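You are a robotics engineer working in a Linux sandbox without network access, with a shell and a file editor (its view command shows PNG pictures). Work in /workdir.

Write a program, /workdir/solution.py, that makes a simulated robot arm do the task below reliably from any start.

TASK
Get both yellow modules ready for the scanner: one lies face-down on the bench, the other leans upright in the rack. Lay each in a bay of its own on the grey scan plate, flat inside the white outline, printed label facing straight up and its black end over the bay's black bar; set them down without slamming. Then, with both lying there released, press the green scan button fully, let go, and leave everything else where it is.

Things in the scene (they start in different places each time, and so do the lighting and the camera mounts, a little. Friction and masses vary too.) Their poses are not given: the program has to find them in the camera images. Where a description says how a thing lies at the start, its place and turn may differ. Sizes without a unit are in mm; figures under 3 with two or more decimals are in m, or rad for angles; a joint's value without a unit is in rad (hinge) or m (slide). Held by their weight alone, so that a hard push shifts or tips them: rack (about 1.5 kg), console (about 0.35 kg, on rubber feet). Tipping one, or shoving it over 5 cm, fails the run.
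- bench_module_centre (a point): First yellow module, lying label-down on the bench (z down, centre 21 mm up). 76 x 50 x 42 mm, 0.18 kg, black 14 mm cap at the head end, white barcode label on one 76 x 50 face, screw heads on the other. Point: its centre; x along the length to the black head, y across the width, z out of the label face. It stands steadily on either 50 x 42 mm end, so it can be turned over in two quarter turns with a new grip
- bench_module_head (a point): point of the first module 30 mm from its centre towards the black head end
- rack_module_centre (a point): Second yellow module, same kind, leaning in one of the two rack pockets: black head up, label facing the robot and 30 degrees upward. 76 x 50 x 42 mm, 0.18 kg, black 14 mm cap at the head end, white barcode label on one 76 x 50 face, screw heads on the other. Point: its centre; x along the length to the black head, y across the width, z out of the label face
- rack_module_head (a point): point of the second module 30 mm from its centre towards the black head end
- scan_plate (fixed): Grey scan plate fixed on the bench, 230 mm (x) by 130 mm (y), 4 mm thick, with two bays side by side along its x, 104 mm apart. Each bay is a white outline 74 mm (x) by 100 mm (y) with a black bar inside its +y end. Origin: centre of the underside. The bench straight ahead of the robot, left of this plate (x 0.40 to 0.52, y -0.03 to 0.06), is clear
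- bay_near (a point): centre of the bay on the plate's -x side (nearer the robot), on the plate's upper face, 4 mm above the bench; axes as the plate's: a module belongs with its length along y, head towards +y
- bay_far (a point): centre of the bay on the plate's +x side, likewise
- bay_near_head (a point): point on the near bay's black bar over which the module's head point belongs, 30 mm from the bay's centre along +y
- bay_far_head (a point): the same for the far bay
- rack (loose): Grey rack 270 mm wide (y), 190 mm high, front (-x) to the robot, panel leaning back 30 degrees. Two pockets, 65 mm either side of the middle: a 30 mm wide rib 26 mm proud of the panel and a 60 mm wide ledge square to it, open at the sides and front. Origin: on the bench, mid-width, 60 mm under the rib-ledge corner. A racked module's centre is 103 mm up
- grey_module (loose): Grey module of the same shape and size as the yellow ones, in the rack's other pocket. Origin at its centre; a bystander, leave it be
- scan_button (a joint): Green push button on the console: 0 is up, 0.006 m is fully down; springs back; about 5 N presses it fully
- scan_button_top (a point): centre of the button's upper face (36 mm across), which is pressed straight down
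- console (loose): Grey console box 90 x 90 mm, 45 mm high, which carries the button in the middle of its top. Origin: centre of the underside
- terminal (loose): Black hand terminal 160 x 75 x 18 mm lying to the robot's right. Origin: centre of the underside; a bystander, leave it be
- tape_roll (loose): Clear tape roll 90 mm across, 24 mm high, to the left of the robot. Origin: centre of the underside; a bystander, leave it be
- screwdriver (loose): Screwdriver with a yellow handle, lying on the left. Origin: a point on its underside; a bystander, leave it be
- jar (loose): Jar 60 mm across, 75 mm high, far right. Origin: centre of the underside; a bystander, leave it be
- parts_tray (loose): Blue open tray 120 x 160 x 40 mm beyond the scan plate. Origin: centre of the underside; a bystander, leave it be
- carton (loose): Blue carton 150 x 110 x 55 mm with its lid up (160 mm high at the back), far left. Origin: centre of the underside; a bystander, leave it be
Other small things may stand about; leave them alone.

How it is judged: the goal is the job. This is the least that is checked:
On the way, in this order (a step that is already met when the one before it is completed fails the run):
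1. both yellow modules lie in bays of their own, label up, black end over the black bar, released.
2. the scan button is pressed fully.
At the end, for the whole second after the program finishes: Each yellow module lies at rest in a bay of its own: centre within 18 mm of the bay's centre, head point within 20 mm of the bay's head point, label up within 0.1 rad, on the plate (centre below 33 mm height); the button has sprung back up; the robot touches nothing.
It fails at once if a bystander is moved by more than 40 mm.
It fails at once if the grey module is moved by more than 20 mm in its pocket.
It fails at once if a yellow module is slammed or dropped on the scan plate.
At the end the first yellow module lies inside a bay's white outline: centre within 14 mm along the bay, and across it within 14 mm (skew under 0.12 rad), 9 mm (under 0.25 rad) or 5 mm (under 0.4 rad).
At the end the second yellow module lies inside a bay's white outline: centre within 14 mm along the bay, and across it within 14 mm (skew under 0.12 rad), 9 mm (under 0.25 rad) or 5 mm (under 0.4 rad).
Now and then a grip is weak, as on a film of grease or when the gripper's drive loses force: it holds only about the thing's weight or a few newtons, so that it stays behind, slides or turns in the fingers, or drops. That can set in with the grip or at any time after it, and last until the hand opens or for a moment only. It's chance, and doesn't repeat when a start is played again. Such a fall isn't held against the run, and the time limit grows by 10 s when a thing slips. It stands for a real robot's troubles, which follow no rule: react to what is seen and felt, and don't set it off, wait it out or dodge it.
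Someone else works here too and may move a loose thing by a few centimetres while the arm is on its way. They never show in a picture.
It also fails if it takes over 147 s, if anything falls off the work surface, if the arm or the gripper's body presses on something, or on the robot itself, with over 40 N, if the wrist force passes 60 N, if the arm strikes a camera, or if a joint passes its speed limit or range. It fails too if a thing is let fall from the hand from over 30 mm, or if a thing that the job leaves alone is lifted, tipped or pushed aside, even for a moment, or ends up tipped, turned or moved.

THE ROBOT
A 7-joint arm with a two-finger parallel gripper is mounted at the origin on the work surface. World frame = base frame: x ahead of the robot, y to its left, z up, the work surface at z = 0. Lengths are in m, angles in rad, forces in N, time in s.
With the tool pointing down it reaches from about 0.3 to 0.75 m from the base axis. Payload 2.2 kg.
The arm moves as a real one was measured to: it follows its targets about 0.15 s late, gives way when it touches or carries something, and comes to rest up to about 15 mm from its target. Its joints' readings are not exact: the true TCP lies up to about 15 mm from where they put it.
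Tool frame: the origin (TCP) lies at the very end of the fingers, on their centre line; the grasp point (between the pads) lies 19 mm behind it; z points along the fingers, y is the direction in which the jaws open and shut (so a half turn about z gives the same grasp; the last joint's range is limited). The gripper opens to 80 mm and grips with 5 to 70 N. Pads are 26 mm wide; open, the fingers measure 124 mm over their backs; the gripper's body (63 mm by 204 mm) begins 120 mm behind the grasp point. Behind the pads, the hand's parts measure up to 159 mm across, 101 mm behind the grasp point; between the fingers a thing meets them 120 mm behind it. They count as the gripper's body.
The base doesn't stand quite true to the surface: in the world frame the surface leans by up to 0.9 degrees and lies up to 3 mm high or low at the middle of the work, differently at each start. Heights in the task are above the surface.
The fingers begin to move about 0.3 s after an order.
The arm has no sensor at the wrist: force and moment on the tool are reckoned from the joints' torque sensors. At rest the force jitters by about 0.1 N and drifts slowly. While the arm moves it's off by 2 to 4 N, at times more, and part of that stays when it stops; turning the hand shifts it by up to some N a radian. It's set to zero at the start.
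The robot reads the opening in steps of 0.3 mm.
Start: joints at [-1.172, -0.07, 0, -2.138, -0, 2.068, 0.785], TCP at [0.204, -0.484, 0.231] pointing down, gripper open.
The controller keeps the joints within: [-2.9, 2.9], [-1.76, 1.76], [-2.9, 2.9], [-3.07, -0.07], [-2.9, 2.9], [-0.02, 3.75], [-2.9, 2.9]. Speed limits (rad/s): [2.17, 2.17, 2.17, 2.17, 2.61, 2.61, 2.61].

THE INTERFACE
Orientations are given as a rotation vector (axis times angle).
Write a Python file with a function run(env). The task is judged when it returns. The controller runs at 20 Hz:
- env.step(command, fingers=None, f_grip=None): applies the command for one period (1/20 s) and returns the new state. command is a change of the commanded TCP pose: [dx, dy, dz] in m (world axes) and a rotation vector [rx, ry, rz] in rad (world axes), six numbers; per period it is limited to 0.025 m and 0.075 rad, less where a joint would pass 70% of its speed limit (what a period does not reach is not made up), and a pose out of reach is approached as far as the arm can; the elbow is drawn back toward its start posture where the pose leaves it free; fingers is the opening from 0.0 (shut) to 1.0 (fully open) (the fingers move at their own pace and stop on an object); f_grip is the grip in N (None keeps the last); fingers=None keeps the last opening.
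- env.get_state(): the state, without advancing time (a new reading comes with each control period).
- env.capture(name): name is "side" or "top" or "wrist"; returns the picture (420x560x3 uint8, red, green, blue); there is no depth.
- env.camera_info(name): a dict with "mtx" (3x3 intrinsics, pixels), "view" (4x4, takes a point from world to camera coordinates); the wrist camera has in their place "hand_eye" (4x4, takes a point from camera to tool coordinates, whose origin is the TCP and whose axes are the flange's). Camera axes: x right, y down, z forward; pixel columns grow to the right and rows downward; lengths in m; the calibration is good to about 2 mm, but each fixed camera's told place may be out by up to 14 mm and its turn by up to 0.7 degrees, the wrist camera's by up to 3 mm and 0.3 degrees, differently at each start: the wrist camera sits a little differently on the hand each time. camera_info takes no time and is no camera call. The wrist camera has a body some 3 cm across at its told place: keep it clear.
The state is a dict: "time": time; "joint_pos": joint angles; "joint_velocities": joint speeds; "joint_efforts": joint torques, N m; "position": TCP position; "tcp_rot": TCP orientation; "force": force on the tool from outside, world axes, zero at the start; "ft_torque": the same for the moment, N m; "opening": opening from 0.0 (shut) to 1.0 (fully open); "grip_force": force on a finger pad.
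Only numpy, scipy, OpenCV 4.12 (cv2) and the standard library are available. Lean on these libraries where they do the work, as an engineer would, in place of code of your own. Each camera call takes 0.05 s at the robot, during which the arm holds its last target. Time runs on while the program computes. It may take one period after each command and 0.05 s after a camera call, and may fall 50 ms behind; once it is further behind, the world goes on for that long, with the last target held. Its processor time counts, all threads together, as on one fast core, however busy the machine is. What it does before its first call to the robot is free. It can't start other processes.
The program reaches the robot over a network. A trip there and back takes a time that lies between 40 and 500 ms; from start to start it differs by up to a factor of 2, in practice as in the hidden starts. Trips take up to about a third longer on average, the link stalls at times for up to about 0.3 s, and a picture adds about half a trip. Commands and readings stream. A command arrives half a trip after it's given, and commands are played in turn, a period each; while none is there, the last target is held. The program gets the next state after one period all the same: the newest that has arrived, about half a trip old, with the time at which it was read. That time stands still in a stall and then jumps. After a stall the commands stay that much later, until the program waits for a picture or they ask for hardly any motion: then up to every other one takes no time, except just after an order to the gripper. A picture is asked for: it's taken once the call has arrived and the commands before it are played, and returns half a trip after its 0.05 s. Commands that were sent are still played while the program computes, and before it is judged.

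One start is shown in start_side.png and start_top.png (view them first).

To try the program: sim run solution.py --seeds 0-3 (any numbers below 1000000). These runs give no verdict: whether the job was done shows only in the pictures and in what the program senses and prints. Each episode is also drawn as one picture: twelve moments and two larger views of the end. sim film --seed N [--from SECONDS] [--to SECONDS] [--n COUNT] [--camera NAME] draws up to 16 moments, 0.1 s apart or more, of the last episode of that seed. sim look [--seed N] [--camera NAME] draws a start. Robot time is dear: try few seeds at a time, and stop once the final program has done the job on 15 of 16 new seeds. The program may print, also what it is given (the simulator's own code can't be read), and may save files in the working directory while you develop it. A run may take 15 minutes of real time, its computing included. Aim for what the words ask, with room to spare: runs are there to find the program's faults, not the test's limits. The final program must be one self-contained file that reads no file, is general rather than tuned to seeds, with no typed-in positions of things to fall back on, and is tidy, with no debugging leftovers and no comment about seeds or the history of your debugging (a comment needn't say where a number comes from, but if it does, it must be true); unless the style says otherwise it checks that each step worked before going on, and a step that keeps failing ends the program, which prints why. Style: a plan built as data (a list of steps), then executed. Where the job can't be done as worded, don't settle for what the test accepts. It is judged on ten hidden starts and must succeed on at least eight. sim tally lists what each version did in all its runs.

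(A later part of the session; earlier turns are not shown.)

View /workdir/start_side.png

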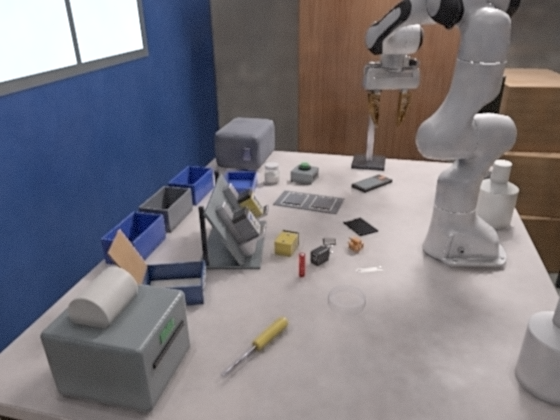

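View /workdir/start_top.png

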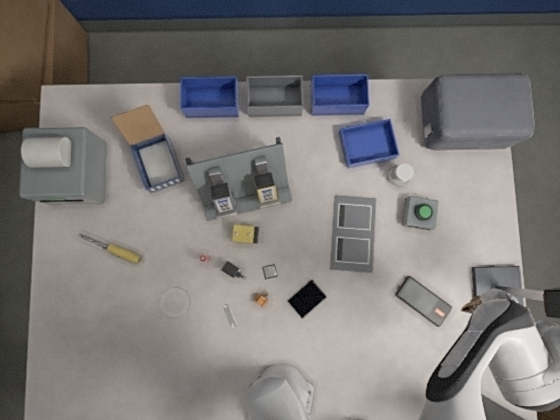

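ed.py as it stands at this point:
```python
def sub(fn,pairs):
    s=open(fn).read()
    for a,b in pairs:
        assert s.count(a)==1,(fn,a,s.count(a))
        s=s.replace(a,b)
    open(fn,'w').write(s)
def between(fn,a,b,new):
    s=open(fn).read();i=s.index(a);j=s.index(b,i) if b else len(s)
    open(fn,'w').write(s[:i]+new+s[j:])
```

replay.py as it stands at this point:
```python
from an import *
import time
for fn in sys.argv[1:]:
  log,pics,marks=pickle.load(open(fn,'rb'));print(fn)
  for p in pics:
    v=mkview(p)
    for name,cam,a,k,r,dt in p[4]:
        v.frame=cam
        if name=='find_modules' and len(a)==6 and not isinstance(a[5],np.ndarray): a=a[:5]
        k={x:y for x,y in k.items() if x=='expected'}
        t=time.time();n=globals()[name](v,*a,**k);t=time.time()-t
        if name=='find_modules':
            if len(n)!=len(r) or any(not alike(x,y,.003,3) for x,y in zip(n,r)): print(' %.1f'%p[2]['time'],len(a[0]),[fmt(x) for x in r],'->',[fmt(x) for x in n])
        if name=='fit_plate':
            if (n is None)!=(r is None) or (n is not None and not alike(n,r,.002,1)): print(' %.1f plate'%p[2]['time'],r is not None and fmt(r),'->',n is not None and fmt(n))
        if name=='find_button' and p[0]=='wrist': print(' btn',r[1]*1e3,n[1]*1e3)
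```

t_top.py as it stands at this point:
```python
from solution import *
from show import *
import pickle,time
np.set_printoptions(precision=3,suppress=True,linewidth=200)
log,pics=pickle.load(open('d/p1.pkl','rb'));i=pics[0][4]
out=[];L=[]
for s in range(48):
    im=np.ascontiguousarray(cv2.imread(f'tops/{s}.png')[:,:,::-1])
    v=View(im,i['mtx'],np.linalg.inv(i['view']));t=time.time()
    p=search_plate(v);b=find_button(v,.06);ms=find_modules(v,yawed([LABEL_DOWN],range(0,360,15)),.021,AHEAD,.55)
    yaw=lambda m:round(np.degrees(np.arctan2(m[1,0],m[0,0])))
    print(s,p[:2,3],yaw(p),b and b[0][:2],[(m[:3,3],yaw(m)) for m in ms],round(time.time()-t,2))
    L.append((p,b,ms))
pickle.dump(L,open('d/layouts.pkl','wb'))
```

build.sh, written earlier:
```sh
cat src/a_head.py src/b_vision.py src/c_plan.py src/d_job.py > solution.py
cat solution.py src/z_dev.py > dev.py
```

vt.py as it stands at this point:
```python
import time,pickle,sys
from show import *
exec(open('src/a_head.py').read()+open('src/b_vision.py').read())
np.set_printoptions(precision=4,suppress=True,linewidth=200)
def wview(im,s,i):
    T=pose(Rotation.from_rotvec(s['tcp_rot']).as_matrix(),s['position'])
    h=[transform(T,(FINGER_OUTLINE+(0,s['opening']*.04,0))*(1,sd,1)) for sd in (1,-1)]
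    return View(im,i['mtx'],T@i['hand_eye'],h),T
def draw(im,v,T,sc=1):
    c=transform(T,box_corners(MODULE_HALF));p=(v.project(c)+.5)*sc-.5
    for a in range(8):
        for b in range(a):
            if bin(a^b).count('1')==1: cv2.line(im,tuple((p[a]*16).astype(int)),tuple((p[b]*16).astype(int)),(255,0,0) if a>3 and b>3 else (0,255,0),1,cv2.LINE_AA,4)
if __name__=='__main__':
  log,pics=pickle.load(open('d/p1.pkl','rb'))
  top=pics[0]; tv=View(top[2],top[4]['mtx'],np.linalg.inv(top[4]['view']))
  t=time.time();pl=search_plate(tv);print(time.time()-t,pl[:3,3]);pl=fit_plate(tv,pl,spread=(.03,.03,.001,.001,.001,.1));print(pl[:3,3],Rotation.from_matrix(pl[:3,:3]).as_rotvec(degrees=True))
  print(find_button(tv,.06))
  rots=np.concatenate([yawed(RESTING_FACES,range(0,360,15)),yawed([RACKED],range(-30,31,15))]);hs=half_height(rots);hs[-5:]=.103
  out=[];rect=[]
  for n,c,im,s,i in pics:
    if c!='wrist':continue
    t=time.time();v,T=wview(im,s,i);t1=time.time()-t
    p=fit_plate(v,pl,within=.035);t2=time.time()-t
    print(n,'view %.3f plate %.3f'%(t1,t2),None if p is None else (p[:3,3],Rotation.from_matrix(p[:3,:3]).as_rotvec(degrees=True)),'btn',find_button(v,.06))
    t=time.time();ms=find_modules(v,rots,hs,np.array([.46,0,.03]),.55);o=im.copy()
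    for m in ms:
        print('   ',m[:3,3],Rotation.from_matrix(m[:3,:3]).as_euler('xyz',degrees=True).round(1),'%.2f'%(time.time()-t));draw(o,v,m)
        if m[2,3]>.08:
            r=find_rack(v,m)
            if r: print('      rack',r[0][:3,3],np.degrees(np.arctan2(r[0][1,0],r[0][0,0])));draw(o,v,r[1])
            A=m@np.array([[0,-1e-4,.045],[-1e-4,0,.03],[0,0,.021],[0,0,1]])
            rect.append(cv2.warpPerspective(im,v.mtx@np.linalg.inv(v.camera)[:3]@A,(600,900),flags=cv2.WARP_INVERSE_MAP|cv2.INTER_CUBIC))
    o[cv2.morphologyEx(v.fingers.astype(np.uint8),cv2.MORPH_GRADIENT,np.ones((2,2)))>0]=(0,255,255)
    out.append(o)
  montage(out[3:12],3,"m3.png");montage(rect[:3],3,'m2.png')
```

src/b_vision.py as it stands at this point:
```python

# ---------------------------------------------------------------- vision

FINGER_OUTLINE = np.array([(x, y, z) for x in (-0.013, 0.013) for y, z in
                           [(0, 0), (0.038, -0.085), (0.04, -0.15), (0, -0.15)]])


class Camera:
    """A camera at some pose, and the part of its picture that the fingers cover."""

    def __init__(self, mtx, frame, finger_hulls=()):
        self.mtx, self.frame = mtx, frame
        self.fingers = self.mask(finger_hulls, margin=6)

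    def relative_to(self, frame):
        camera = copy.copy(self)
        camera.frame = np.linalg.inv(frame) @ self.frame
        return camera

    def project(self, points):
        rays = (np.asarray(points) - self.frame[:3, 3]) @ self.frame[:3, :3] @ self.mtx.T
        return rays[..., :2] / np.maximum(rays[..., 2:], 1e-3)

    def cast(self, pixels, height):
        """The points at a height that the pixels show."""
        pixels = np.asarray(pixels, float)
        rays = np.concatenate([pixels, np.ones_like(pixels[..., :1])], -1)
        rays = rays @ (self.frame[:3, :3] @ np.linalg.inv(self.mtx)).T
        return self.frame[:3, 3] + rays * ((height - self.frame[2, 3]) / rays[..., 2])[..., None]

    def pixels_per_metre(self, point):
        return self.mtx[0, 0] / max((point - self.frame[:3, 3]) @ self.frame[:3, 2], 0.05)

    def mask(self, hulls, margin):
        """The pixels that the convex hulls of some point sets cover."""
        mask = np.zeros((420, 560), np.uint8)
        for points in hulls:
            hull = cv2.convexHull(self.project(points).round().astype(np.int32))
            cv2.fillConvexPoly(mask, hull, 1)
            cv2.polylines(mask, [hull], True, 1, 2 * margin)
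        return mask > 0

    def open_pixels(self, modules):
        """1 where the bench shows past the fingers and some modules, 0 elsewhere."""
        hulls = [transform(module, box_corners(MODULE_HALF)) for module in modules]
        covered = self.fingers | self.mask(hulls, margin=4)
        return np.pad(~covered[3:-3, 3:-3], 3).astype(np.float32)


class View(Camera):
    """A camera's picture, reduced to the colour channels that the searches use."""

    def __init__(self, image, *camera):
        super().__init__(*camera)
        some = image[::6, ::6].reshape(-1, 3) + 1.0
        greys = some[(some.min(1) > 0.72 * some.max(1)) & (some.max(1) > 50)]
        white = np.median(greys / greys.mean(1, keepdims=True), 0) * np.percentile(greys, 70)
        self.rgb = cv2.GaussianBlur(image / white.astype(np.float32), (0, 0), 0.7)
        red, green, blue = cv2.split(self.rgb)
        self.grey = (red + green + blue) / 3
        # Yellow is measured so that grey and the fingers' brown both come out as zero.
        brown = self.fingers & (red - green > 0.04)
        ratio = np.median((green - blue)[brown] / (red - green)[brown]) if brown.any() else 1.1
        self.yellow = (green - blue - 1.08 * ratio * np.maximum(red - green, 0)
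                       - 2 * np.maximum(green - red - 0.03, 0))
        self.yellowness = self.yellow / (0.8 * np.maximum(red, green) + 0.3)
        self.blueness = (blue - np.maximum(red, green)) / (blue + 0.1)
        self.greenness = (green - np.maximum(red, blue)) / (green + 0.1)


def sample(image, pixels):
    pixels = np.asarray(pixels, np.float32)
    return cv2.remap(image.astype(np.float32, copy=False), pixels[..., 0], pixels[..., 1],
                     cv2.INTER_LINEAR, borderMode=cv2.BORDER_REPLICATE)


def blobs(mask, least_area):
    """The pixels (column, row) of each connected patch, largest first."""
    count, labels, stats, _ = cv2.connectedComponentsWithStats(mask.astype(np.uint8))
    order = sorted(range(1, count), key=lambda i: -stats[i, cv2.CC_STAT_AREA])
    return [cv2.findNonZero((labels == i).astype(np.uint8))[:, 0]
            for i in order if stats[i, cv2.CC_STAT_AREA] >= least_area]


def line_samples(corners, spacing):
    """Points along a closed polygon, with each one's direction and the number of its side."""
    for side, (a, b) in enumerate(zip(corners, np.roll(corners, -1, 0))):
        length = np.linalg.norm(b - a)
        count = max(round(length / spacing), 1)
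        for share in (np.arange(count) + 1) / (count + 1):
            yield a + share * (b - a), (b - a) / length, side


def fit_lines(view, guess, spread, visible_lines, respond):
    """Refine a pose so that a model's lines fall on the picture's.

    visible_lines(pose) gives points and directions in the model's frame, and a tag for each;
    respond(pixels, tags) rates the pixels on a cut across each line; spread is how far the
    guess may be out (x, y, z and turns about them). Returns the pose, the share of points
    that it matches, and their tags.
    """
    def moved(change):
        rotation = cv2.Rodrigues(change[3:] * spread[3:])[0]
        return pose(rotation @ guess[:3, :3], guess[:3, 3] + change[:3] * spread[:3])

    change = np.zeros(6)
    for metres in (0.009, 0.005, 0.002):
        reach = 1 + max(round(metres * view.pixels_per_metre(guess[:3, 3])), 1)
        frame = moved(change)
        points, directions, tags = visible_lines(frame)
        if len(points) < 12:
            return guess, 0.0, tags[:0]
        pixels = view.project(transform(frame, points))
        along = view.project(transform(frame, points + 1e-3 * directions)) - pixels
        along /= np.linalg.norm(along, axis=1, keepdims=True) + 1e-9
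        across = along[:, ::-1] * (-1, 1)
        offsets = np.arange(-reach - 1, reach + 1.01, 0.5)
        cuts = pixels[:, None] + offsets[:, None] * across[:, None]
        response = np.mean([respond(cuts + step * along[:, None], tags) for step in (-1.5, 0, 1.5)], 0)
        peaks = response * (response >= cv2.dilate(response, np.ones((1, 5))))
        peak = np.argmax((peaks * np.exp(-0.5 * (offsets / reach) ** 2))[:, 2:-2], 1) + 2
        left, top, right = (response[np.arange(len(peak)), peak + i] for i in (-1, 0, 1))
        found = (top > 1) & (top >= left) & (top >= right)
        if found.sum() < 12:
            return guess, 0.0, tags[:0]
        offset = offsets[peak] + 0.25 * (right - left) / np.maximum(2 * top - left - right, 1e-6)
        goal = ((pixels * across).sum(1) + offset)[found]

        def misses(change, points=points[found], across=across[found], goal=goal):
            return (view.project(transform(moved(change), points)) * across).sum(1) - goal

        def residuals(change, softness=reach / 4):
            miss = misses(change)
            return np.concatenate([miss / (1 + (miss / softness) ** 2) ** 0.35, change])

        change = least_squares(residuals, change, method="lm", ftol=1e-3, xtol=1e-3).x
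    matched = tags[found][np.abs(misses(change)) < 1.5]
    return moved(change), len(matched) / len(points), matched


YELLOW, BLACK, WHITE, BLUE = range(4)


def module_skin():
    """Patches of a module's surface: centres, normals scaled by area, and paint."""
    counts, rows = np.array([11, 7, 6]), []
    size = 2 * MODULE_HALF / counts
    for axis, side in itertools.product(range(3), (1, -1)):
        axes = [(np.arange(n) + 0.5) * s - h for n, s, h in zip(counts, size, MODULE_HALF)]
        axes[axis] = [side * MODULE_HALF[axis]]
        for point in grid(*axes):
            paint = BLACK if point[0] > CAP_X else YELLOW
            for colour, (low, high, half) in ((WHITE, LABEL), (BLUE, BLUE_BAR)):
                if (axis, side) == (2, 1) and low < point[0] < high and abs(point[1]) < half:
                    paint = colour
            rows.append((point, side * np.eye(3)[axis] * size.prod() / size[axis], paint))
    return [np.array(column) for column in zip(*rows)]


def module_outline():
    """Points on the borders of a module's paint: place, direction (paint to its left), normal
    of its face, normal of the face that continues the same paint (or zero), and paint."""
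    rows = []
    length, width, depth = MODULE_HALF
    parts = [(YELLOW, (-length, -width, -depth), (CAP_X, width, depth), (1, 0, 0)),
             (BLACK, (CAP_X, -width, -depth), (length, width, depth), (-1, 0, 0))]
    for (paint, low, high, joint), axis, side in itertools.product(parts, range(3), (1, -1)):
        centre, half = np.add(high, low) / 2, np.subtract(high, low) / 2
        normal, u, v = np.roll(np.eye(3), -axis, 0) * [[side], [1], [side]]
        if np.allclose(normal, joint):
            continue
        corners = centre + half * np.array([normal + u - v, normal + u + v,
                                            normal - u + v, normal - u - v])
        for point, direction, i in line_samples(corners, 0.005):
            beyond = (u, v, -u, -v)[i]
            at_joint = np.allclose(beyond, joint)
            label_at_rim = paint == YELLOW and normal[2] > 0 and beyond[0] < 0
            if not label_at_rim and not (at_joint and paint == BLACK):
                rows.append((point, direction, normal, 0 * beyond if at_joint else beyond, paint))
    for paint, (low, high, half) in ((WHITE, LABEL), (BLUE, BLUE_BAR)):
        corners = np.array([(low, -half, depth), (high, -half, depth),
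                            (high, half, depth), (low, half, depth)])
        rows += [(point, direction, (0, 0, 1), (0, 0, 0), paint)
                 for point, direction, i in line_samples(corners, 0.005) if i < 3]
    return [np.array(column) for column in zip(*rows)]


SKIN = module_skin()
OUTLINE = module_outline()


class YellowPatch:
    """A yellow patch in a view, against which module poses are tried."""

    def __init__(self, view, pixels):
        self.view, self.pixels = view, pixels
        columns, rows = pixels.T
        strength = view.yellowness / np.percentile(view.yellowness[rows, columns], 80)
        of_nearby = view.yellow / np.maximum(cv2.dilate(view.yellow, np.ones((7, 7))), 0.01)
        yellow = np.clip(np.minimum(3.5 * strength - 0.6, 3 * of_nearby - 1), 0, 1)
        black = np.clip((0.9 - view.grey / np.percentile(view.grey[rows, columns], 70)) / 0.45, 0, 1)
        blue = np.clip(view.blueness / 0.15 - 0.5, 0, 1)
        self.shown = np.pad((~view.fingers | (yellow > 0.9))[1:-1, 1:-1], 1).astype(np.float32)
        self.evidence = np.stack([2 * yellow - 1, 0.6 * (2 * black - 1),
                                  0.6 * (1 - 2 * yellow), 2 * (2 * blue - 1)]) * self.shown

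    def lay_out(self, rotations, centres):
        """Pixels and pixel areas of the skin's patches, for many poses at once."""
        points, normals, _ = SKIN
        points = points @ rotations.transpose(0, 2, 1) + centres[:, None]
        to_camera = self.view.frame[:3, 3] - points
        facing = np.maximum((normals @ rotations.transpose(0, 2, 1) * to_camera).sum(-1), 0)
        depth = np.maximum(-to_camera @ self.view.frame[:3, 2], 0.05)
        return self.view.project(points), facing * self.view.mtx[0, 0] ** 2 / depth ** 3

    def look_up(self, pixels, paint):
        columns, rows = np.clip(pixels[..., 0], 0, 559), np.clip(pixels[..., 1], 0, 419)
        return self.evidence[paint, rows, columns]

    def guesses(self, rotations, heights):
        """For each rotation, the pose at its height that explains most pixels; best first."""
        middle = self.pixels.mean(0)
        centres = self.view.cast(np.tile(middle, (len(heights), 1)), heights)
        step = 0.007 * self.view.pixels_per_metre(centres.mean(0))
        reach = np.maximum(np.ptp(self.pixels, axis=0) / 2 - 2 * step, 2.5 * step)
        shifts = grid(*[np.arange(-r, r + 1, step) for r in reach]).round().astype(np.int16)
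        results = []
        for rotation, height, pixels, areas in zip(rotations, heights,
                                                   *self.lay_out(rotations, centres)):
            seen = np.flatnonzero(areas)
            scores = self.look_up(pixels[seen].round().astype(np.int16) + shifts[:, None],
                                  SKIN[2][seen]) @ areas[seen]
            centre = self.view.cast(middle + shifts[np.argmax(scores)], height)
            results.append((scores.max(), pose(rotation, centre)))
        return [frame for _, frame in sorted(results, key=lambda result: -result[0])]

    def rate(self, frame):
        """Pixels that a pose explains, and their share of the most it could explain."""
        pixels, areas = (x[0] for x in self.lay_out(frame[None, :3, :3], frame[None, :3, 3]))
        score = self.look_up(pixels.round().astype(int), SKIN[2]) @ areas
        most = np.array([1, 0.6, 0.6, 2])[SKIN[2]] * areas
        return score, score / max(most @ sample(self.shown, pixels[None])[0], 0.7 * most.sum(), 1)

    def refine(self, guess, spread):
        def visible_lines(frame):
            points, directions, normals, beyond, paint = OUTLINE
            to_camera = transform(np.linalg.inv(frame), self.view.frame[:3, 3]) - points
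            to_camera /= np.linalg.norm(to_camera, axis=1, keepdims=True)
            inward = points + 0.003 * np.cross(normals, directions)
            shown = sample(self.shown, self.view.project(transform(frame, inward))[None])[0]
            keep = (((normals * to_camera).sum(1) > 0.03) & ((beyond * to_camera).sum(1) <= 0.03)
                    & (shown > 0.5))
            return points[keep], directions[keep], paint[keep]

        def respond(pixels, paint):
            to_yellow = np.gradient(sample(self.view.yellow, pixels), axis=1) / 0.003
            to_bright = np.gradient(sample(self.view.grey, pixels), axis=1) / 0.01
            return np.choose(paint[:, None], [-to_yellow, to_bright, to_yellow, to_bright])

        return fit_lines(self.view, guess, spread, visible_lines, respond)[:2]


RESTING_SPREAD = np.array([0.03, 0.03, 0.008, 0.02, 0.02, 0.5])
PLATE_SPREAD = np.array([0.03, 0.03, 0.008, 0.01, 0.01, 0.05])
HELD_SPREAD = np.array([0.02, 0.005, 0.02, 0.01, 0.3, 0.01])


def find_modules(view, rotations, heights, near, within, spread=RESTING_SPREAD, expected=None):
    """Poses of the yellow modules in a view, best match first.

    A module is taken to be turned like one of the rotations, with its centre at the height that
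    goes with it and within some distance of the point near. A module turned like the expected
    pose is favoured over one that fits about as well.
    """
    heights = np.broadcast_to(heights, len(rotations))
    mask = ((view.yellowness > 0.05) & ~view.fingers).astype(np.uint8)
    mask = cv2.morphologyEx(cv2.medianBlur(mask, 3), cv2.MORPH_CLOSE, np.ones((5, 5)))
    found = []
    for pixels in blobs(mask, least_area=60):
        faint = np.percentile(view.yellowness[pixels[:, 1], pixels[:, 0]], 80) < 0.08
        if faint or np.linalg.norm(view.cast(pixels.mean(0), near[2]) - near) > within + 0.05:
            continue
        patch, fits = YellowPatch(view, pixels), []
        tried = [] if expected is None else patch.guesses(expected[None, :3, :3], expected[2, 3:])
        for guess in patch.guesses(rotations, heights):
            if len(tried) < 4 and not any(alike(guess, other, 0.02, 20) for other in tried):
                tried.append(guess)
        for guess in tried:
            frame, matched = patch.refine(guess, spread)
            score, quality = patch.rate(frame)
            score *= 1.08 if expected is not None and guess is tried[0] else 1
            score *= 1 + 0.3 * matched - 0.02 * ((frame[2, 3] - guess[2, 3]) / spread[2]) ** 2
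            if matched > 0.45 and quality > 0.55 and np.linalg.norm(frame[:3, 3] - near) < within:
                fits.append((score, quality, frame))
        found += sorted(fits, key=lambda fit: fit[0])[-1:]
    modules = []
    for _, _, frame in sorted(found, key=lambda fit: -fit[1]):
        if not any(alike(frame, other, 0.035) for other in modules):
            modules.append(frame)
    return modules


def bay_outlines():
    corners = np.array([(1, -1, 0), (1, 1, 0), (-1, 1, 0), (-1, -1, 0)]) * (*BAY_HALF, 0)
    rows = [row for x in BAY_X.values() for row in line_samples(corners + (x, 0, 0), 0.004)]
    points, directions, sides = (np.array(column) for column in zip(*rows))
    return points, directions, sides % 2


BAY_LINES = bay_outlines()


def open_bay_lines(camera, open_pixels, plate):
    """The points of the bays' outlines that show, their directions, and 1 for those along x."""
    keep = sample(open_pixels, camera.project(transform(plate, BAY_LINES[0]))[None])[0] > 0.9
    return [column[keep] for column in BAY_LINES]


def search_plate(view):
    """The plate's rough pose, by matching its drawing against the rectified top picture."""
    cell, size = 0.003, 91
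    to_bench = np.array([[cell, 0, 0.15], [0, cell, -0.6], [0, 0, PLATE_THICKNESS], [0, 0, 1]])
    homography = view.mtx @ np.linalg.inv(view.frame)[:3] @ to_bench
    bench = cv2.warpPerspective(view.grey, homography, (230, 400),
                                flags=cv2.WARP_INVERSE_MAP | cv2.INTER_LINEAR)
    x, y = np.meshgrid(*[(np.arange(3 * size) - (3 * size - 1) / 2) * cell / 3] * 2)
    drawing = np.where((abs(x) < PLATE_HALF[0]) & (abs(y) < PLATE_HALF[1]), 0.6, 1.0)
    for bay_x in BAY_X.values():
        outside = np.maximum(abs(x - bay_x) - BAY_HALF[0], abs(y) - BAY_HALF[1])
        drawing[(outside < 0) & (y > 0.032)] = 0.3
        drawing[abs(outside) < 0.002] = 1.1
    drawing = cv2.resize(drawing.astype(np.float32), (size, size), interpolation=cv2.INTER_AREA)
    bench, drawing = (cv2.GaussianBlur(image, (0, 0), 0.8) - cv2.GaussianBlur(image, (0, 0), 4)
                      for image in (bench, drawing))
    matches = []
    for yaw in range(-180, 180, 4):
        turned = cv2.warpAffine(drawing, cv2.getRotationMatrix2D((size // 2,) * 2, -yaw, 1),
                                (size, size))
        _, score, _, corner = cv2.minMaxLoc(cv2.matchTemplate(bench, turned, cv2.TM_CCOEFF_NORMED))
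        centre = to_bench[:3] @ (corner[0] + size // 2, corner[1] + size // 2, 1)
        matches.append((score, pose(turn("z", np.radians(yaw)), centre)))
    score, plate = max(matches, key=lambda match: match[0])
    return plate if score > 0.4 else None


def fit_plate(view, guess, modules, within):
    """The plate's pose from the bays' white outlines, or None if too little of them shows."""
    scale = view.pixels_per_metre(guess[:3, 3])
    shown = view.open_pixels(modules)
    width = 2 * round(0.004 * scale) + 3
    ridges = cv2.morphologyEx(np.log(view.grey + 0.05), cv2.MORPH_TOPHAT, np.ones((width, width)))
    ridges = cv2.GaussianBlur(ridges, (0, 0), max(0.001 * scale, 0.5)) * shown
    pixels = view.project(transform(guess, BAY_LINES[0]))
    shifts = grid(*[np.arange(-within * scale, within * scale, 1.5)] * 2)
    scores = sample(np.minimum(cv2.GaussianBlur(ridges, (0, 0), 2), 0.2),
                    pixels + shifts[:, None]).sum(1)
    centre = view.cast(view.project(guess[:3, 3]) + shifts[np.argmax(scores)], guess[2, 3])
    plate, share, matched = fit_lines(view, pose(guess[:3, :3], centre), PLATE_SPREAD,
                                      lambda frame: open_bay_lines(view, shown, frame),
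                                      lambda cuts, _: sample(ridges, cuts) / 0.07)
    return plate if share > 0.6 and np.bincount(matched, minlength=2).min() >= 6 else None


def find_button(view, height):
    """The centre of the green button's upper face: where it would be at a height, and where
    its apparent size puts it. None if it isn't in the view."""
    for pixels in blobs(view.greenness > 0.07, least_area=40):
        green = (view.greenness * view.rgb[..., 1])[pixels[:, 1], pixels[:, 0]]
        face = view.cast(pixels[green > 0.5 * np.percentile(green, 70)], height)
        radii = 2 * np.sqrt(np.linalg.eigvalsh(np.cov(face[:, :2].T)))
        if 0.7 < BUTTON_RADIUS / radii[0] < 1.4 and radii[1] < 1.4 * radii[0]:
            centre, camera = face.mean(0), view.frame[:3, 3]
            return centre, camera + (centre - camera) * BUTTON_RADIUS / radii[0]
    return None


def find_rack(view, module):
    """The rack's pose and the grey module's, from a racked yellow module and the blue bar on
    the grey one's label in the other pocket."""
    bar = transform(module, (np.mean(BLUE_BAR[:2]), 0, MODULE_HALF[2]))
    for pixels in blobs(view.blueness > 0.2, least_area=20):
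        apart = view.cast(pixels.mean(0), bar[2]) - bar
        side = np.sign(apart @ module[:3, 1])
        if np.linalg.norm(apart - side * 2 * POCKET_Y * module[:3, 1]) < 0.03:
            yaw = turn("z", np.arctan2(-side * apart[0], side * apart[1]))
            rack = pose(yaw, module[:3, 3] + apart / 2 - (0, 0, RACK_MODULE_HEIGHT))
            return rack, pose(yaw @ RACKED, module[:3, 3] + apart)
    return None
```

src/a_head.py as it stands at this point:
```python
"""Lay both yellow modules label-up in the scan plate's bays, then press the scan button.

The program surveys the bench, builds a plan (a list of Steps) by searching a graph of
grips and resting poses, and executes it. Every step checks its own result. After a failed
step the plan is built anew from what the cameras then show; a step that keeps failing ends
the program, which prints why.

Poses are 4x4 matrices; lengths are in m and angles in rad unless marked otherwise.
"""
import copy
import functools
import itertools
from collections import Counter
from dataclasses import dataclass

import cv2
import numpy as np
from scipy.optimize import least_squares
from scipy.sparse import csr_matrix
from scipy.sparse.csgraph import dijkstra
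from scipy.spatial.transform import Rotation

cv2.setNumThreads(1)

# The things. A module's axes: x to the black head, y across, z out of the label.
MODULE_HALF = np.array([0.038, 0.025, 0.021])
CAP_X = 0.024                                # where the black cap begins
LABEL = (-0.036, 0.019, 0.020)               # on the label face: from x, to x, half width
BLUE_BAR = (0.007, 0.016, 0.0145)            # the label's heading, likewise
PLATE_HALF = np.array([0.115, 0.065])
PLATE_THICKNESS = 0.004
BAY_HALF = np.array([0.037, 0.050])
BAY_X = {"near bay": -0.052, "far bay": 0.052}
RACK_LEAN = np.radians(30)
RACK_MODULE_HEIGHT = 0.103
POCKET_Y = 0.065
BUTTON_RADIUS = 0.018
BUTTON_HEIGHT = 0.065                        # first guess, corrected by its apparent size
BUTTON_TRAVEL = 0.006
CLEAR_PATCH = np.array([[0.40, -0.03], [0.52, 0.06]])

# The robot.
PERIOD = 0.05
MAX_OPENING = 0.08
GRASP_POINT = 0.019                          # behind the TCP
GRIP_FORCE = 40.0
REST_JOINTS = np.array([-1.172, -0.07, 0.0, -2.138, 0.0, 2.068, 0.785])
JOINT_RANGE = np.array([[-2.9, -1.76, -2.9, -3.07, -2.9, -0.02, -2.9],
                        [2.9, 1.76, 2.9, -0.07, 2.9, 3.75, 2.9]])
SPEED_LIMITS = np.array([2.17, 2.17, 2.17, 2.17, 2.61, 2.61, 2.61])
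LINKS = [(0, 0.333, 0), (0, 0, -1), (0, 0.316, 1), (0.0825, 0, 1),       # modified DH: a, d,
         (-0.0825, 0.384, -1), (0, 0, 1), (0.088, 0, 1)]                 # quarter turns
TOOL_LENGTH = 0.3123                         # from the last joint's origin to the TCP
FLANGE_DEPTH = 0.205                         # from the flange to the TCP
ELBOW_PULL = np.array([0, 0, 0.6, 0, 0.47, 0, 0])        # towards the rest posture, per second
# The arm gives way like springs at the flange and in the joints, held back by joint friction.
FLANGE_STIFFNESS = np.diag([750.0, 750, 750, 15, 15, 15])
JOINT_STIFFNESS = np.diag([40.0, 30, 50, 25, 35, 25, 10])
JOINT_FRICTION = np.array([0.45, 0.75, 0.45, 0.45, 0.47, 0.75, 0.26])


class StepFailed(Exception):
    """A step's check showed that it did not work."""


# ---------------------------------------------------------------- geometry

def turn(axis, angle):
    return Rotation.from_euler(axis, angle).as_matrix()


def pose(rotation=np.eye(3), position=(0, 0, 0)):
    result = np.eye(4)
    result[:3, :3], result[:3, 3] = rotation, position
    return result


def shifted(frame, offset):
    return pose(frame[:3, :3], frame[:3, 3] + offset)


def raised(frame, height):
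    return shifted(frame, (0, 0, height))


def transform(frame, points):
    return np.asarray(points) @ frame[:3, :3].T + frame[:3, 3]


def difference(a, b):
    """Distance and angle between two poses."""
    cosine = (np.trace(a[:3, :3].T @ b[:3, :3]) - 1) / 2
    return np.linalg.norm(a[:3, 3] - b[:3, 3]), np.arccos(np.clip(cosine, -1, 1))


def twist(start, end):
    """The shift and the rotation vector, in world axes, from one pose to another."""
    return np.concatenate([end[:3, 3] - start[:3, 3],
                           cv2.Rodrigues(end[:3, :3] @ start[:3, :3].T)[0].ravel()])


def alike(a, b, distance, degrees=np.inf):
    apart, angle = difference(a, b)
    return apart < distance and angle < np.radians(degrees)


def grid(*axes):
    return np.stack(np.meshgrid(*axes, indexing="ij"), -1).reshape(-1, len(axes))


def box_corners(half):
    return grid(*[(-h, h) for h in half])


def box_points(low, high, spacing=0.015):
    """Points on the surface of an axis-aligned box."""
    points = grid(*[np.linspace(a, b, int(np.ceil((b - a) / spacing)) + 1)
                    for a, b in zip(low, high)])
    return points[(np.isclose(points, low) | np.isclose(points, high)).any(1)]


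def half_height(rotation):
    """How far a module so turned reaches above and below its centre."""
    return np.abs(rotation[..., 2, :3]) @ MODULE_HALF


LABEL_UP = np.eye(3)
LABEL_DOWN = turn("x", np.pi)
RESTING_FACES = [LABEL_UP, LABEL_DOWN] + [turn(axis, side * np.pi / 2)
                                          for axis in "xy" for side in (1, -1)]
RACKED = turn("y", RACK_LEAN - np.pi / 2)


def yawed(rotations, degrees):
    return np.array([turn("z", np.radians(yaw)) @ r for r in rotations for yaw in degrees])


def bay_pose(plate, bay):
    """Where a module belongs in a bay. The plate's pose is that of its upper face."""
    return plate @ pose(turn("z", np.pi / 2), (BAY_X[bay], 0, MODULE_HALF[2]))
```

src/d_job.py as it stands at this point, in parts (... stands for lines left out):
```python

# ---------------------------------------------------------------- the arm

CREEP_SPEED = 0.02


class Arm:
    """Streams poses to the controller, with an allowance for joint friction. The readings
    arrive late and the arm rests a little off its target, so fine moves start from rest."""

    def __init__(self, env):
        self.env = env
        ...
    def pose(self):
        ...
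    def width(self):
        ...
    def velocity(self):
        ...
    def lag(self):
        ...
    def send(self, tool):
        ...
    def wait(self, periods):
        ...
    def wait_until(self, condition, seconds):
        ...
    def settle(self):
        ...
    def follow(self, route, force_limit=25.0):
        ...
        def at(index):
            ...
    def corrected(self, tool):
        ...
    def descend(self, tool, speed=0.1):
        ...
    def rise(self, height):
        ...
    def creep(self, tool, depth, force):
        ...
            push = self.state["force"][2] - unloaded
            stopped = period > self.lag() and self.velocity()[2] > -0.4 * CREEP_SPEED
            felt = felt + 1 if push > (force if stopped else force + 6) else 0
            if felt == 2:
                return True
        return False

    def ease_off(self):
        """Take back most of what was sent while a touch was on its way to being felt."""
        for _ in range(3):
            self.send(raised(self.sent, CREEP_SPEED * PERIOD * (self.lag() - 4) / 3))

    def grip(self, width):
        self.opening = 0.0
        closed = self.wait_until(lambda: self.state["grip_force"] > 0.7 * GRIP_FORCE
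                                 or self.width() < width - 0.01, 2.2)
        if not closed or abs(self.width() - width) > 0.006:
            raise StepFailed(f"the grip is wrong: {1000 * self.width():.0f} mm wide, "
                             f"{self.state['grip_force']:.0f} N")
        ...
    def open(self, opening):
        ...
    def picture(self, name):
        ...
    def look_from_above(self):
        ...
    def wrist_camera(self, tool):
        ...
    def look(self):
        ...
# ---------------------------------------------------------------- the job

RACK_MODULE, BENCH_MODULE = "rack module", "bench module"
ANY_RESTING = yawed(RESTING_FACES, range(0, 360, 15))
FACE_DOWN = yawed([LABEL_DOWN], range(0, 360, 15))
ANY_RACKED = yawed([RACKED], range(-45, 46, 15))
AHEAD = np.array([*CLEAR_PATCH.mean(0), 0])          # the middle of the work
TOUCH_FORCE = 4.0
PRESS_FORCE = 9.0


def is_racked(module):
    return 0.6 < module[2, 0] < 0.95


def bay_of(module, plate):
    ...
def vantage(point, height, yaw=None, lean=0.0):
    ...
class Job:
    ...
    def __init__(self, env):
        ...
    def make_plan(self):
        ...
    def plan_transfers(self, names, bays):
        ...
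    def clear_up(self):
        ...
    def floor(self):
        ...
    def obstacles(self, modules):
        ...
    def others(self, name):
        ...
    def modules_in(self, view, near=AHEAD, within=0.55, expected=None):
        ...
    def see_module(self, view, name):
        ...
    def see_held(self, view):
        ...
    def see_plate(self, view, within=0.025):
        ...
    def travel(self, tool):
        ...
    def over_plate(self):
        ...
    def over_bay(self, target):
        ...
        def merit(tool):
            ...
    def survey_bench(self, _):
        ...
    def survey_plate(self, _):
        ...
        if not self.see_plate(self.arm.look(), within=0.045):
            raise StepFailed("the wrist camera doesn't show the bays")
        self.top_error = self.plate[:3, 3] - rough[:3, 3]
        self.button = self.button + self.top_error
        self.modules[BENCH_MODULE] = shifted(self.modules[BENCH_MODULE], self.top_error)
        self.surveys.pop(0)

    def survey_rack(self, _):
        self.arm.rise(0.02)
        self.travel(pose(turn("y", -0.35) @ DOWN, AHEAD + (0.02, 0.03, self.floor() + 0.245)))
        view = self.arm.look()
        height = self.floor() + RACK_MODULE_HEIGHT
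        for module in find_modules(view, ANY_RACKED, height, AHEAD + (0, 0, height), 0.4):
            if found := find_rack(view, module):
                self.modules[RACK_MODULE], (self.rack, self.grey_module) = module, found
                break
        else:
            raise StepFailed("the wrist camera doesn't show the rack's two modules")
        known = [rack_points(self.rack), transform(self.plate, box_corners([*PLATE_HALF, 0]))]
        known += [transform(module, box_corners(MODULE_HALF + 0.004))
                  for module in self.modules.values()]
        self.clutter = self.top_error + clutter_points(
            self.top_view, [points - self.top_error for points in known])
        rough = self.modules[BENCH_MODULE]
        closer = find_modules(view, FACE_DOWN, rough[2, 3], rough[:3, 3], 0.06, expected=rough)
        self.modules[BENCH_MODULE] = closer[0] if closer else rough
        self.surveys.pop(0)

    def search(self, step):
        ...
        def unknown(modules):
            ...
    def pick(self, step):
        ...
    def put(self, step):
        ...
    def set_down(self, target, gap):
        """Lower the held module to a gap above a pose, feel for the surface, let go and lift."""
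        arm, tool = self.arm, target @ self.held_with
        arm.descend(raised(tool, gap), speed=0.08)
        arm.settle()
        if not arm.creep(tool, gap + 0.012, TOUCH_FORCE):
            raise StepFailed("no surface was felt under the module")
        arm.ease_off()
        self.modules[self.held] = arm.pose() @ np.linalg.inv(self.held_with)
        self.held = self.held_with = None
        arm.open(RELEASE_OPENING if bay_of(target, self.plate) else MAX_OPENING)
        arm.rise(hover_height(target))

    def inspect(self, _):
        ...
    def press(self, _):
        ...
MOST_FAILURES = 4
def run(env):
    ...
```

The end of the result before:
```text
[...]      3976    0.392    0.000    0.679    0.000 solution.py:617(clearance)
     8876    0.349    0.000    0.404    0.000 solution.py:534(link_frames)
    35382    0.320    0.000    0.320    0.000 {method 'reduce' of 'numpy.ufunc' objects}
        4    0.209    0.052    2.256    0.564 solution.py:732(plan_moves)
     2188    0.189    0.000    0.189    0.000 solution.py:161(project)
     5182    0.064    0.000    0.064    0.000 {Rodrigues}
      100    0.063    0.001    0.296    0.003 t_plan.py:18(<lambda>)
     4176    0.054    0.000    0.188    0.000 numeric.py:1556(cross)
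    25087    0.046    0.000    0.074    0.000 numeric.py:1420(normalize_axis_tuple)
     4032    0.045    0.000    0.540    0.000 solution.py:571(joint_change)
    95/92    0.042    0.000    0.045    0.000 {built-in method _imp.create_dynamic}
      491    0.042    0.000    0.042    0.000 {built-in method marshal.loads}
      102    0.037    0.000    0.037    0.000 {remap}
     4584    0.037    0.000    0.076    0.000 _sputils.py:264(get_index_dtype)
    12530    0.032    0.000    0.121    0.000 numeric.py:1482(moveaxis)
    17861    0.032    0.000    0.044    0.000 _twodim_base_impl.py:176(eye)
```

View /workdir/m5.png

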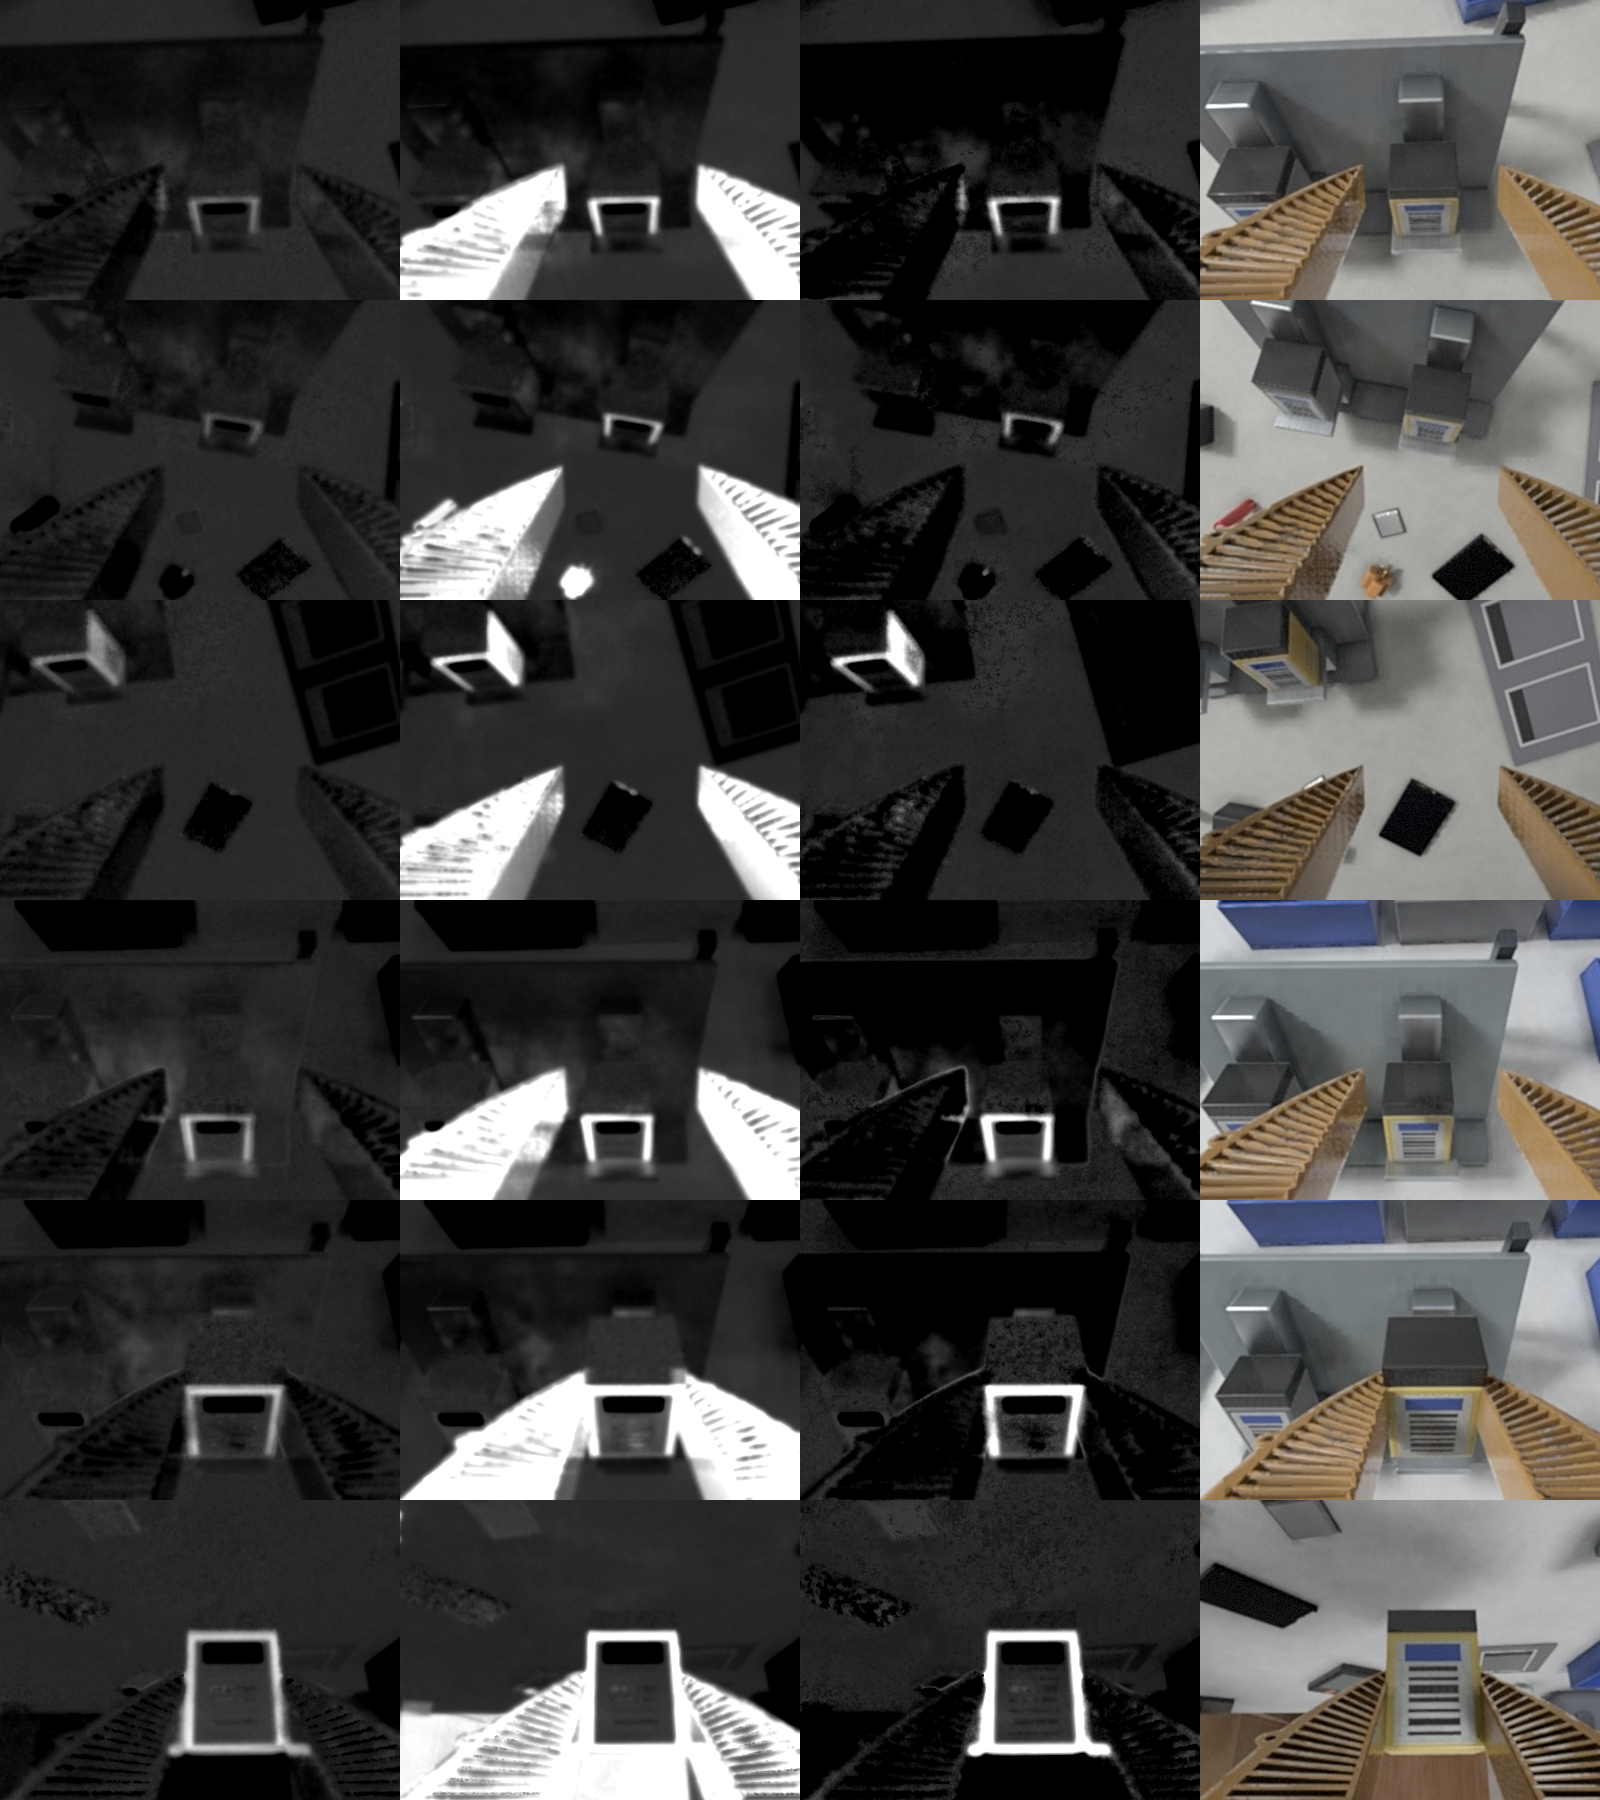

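```bash
cd /workdir; python3 - <<'E'
from ed import *
sub('src/b_vision.py',[("""        self.yellow = (green - blue - 1.08 * ratio * np.maximum(red - green, 0)
                       - 2 * np.maximum(green - red - 0.03, 0))
        self.yellowness = self.yellow / (0.8 * np.maximum(red, green) + 0.3)
""","""        self.yellow = green - blue - 1.08 * ratio * np.maximum(red - green, 0)
        chroma = (red + green) / 2 - blue - 1.5 * np.maximum(green - red, 0)
        self.boosted = np.minimum(3 * self.yellow, chroma)       # for yellows close to that brown
        self.yellowness = self.boosted / (0.8 * np.maximum(red, green) + 0.3)
"""),
("view.yellow / np.maximum(cv2.dilate(view.yellow,","view.boosted / np.maximum(cv2.dilate(view.boosted,"),
("view.yellowness > 0.05","view.yellowness > 0.06"),
("80) < 0.08","80) < 0.1")])
sub('src/a_head.py',[("BUTTON_RADIUS = 0.018\n","BUTTON_RADIUS = 0.0174                       # as it shows in pictures, without its rim\n")])
between('src/d_job.py',"    def survey_rack","        known = [","""    def survey_rack(self, _):
        height = self.floor() + RACK_MODULE_HEIGHT
        for x, y in ((0, 0.03), (-0.05, -0.03), (0.08, 0.08)):
            self.travel(pose(turn("y", -0.35) @ DOWN, AHEAD + (x, y, self.floor() + 0.28)))
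            view = self.arm.look()
            racked = find_modules(view, ANY_RACKED, height, AHEAD + (0, 0, height), 0.4)
            if racked and (found := find_rack(view, racked[0])):
                break
        else:
            raise StepFailed("the wrist camera doesn't show the rack's two modules")
        self.modules[RACK_MODULE], (self.rack, self.grey_module) = racked[0], found
""")
between('src/d_job.py',"    def ease_off","    def grip",'''    def ease_off(self):
        """Take back all but 2 mm of the push against a surface."""
        excess = max(self.pose()[2, 3] - self.sent[2, 3] - 0.002, 0)
        for _ in range(4):
            self.send(raised(self.sent, excess / 4))

''')
E
sh build.sh; python3 replay.py d/r_*.pkl;  python3 t_top.py | awk '{print $1,$(NF-1)}' | tr '\n' ' '
```

```text
d/r_222949816.pkl
 16.4 1 [] -> ['[-0.9 -1.4 -3.7] [154.3  -0.1 180. ]']
 48.5 1 [] -> ['[ 0.9 -1.4 -4.8] [-44.4  -0.1 179.8]']
 56.8 1 [] -> ['[421.8  24.8  36. ] [91.8  1.  77.8]']
 56.8 151 [] -> ['[421.8  24.8  36. ] [91.8  1.  77.8]']
 62.9 1 [] -> ['[422.6  25.   36.4] [  88.6   -0.7 -102. ]']
 82.7 plate False -> [ 479.  -170.9    4.3] [-0.5 -1.1 13.5]
 btn [ 463.7 -537.2   67.6] [ 464.8 -538.2   74.5]
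d/r_223384687.pkl
 9.4 151 [] -> ['[517.5 -55.9 110.4] [-59.7   0.7 -17. ]']
 11.7 151 ['[531.4 265.8  19.2] [-179.8   -0.9   72.8]'] -> ['[531.4 266.1  18.8] [-179.8   -0.9   72.7]', '[517.7 -64.  108.3] [-59.7   0.2 -17.5]']
 16.7 151 ['[531.8 264.9  24.5] [179.8  -1.3  73. ]', '[517.8 -64.7 111.9] [-60.1   1.2 -18.6]'] -> ['[517.7 -64.5 112.2] [-60.1   1.2 -18.4]', '[531.8 264.9  24.6] [179.8  -1.2  73. ]']
 20.5 151 [] -> ['[517.8 -55.6 111. ] [-60.2   0.6 -17.1]']
 22.8 151 ['[531.2 267.6  18.1] [-179.9   -0.6   73.7]'] -> ['[531.3 267.6  18.1] [-179.9   -0.8   73.5]', '[517.9 -63.5 106.5] [-60.1   0.4 -17.8]']
 27.8 151 ['[531.9 264.6  23.9] [179.8  -1.2  72.9]', '[517.6 -64.7 112.1] [-59.7   1.3 -18.8]'] -> ['[517.6 -64.8 112. ] [-59.9   1.2 -18.7]', '[531.9 264.7  23.9] [179.7  -1.2  73. ]']
 31.7 151 [] -> ['[517.9 -55.6 110.8] [-59.6   0.7 -17. ]']
 34.0 151 ['[531.3 266.4  19.7] [-179.9   -0.5   74. ]'] -> ['[518.4 -63.5 106.7] [-60.4   0.7 -17.5]', '[531.  267.2  18.8] [-179.9   -0.5   74.2]']
 42.7 151 [] -> ['[518.  -55.4 110.4] [-60.2   0.6 -17.2]']
d/r_223423762.pkl
 73.5 36 ['[ 2.1  1.3 -2.2] [-146.8    0.4  179.5]'] -> ['[ 2.1  1.1 -4.2] [-143.6    0.2  179.7]']
 btn [ 448.2 -526.7   61.4] [ 449.4 -527.7   69.8]
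0 -80)] 1 -75)] 2 -90)] 3 -109)] 4 -60)] 5 -90)] 6 -70)] 7 -101)] 8 -88)] 9 -81)] 10 -109)] 11 -89)] 12 -70)] 13 -107)] 14 -60)] 15 -99)] 16 -114)] 17 -109)] 18 -68)] 19 -112)] 20 -69)] 21 -93)] 22 -101)] 23 -140)] 24 -87)] 25 -106)] 26 -84)] 27 -89)] 28 -124)] 29 -56)] 30 -128)] 31 -46)] 32 -98)] 33 -78)] 34 -115)] 35 -91)] 36 -71)] 37 -96)] 38 -62)] 39 -72)] 40 -95)] 41 -109)] 42 -64)] 43 -100)] 44 -100)] 45 -96)] 46 -115)] 47 -81)]
```

```bash
cd /workdir; python3 - <<'E'
from ed import *
between('src/d_job.py',"    def ease_off","    def grip",'''    def touch_down(self, tool, depth):
        """Creep down until a surface is felt, then take back all but 2 mm of the push."""
        droop = self.sent[2, 3] - self.pose()[2, 3]
        if not self.creep(tool, depth, TOUCH_FORCE):
            raise StepFailed("no surface was felt under the module")
        excess = max(self.pose()[2, 3] + droop - self.sent[2, 3] - 0.002, 0)
        for _ in range(4):
            self.send(raised(self.sent, excess / 4))

''')
sub('src/d_job.py',[("""        if not arm.creep(tool, gap + 0.012, TOUCH_FORCE):
            raise StepFailed("no surface was felt under the module")
        arm.ease_off()
""","""        arm.touch_down(tool, gap + 0.012)
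"""),("TOUCH_FORCE = 4.0\n",""),("CREEP_SPEED = 0.02\n","CREEP_SPEED = 0.02\nTOUCH_FORCE = 4.0\n")])
E
sh build.sh; sim run dev.py --seeds 3-6
```

```text
seed 3: ran (65.56 s, 5.36 s of it while the program computed)
  peaks (forces smoothed over 0.04 s; joint_speed as a share of its limit): {'wrist_N': 11.27, 'joint_speed': 0.55}; upsets: ['bench_module was moved 25 mm at 26.0 s']
  printed:
      0.0 s  survey_bench
      0.3 s  survey_plate
      2.9 s  survey_rack
      5.3 s  pick rack module
     14.6 s  put rack module -> far bay
     24.0 s  pick bench module
     27.5 s  pick bench module failed: the module lies otherwise than planned
     28.2 s  pick bench module
     32.3 s  pick bench module failed: the module lies otherwise than planned
     32.9 s  pick bench module
     42.5 s  put bench module -> turning spot
     53.1 s  pick bench module
     56.5 s  pick bench module failed: the module isn't where it was
     57.0 s  search bench module
     60.7 s  pick bench module
     63.6 s  pick bench module failed: the module isn't where it was
    Giving up: 'pick bench module' keeps failing: the module isn't where it was
    /workdir/d/r_223624362.pkl lag 10
seed 4: ran (71.09 s, 2.2 s of it while the program computed)
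  peaks (forces smoothed over 0.04 s; joint_speed as a share of its limit): {'wrist_N': 20.67, 'joint_speed': 0.56}
  printed:
      0.0 s  survey_bench
      0.3 s  survey_plate
      3.2 s  survey_rack
      5.2 s  pick rack module
     13.3 s  put rack module -> far bay
     22.2 s  pick bench module
     29.9 s  put bench module -> turning spot
     40.6 s  pick bench module
     49.2 s  put bench module -> near bay
     58.5 s  inspect
    rack module: in the far bay, -1.6 mm along, -2.8 mm across, -0.012 rad skew
    bench module: in the near bay, +2.2 mm along, +2.7 mm across, +0.003 rad skew
     61.8 s  press
    button: pressed with 16 N, 2 mm down, and let go
     69.1 s  done
    /workdir/d/r_223633713.pkl lag 10
seed 5: ran (66.55 s, 2.34 s of it while the program computed)
  peaks (forces smoothed over 0.04 s; joint_speed as a share of its limit): {'wrist_N': 13.77, 'joint_speed': 0.52}
  printed:
      0.0 s  survey_bench
      0.3 s  survey_plate
      2.9 s  survey_rack
      4.9 s  pick rack module
     12.7 s  put rack module -> far bay
     21.7 s  pick bench module
     29.6 s  put bench module -> turning spot
     40.0 s  pick bench module
     48.9 s  put bench module -> near bay
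     59.1 s  put bench module -> near bay failed: the module isn't lying properly in its bay
     59.9 s  pick bench module
     62.3 s  pick bench module failed: the module lies otherwise than planned
     63.1 s  plan failed: there is no way to a bay that keeps the hand clear
     63.6 s  plan failed: there is no way to a bay that keeps the hand clear
     64.1 s  plan failed: there is no way to a bay that keeps the hand clear
     64.6 s  plan failed: there is no way to a bay that keeps the hand clear
    Giving up: 'plan' keeps failing: there is no way to a bay that keeps the hand clear
    /workdir/d/r_223622807.pkl lag 10
seed 6: ran (72.0 s, 1.95 s of it while the program computed)
  peaks (forces smoothed over 0.04 s; joint_speed as a share of its limit): {'wrist_N': 18.32, 'joint_speed': 0.53}
  printed:
      0.0 s  survey_bench
      0.3 s  survey_plate
      3.2 s  survey_rack
      5.5 s  pick rack module
     13.3 s  put rack module -> near bay
     22.6 s  pick bench module
     30.4 s  put bench module -> turning spot
     40.4 s  pick bench module
     49.2 s  put bench module -> far bay
     59.0 s  inspect
    rack module: in the near bay, -1.6 mm along, -1.4 mm across, -0.008 rad skew
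    bench module: in the far bay, +0.9 mm along, +4.2 mm across, +0.016 rad skew
     62.1 s  press
    button: pressed with 18 N, 6 mm down, and let go
     70.1 s  done
    /workdir/d/r_223629156.pkl lag 10
seed 3 drawn, picture: /workdir/pics/film_9_3.png
seed 4 drawn, picture: /workdir/pics/film_9_4.png
seed 5 drawn, picture: /workdir/pics/film_9_5.png
seed 6 drawn, picture: /workdir/pics/film_9_6.png
4 run
```

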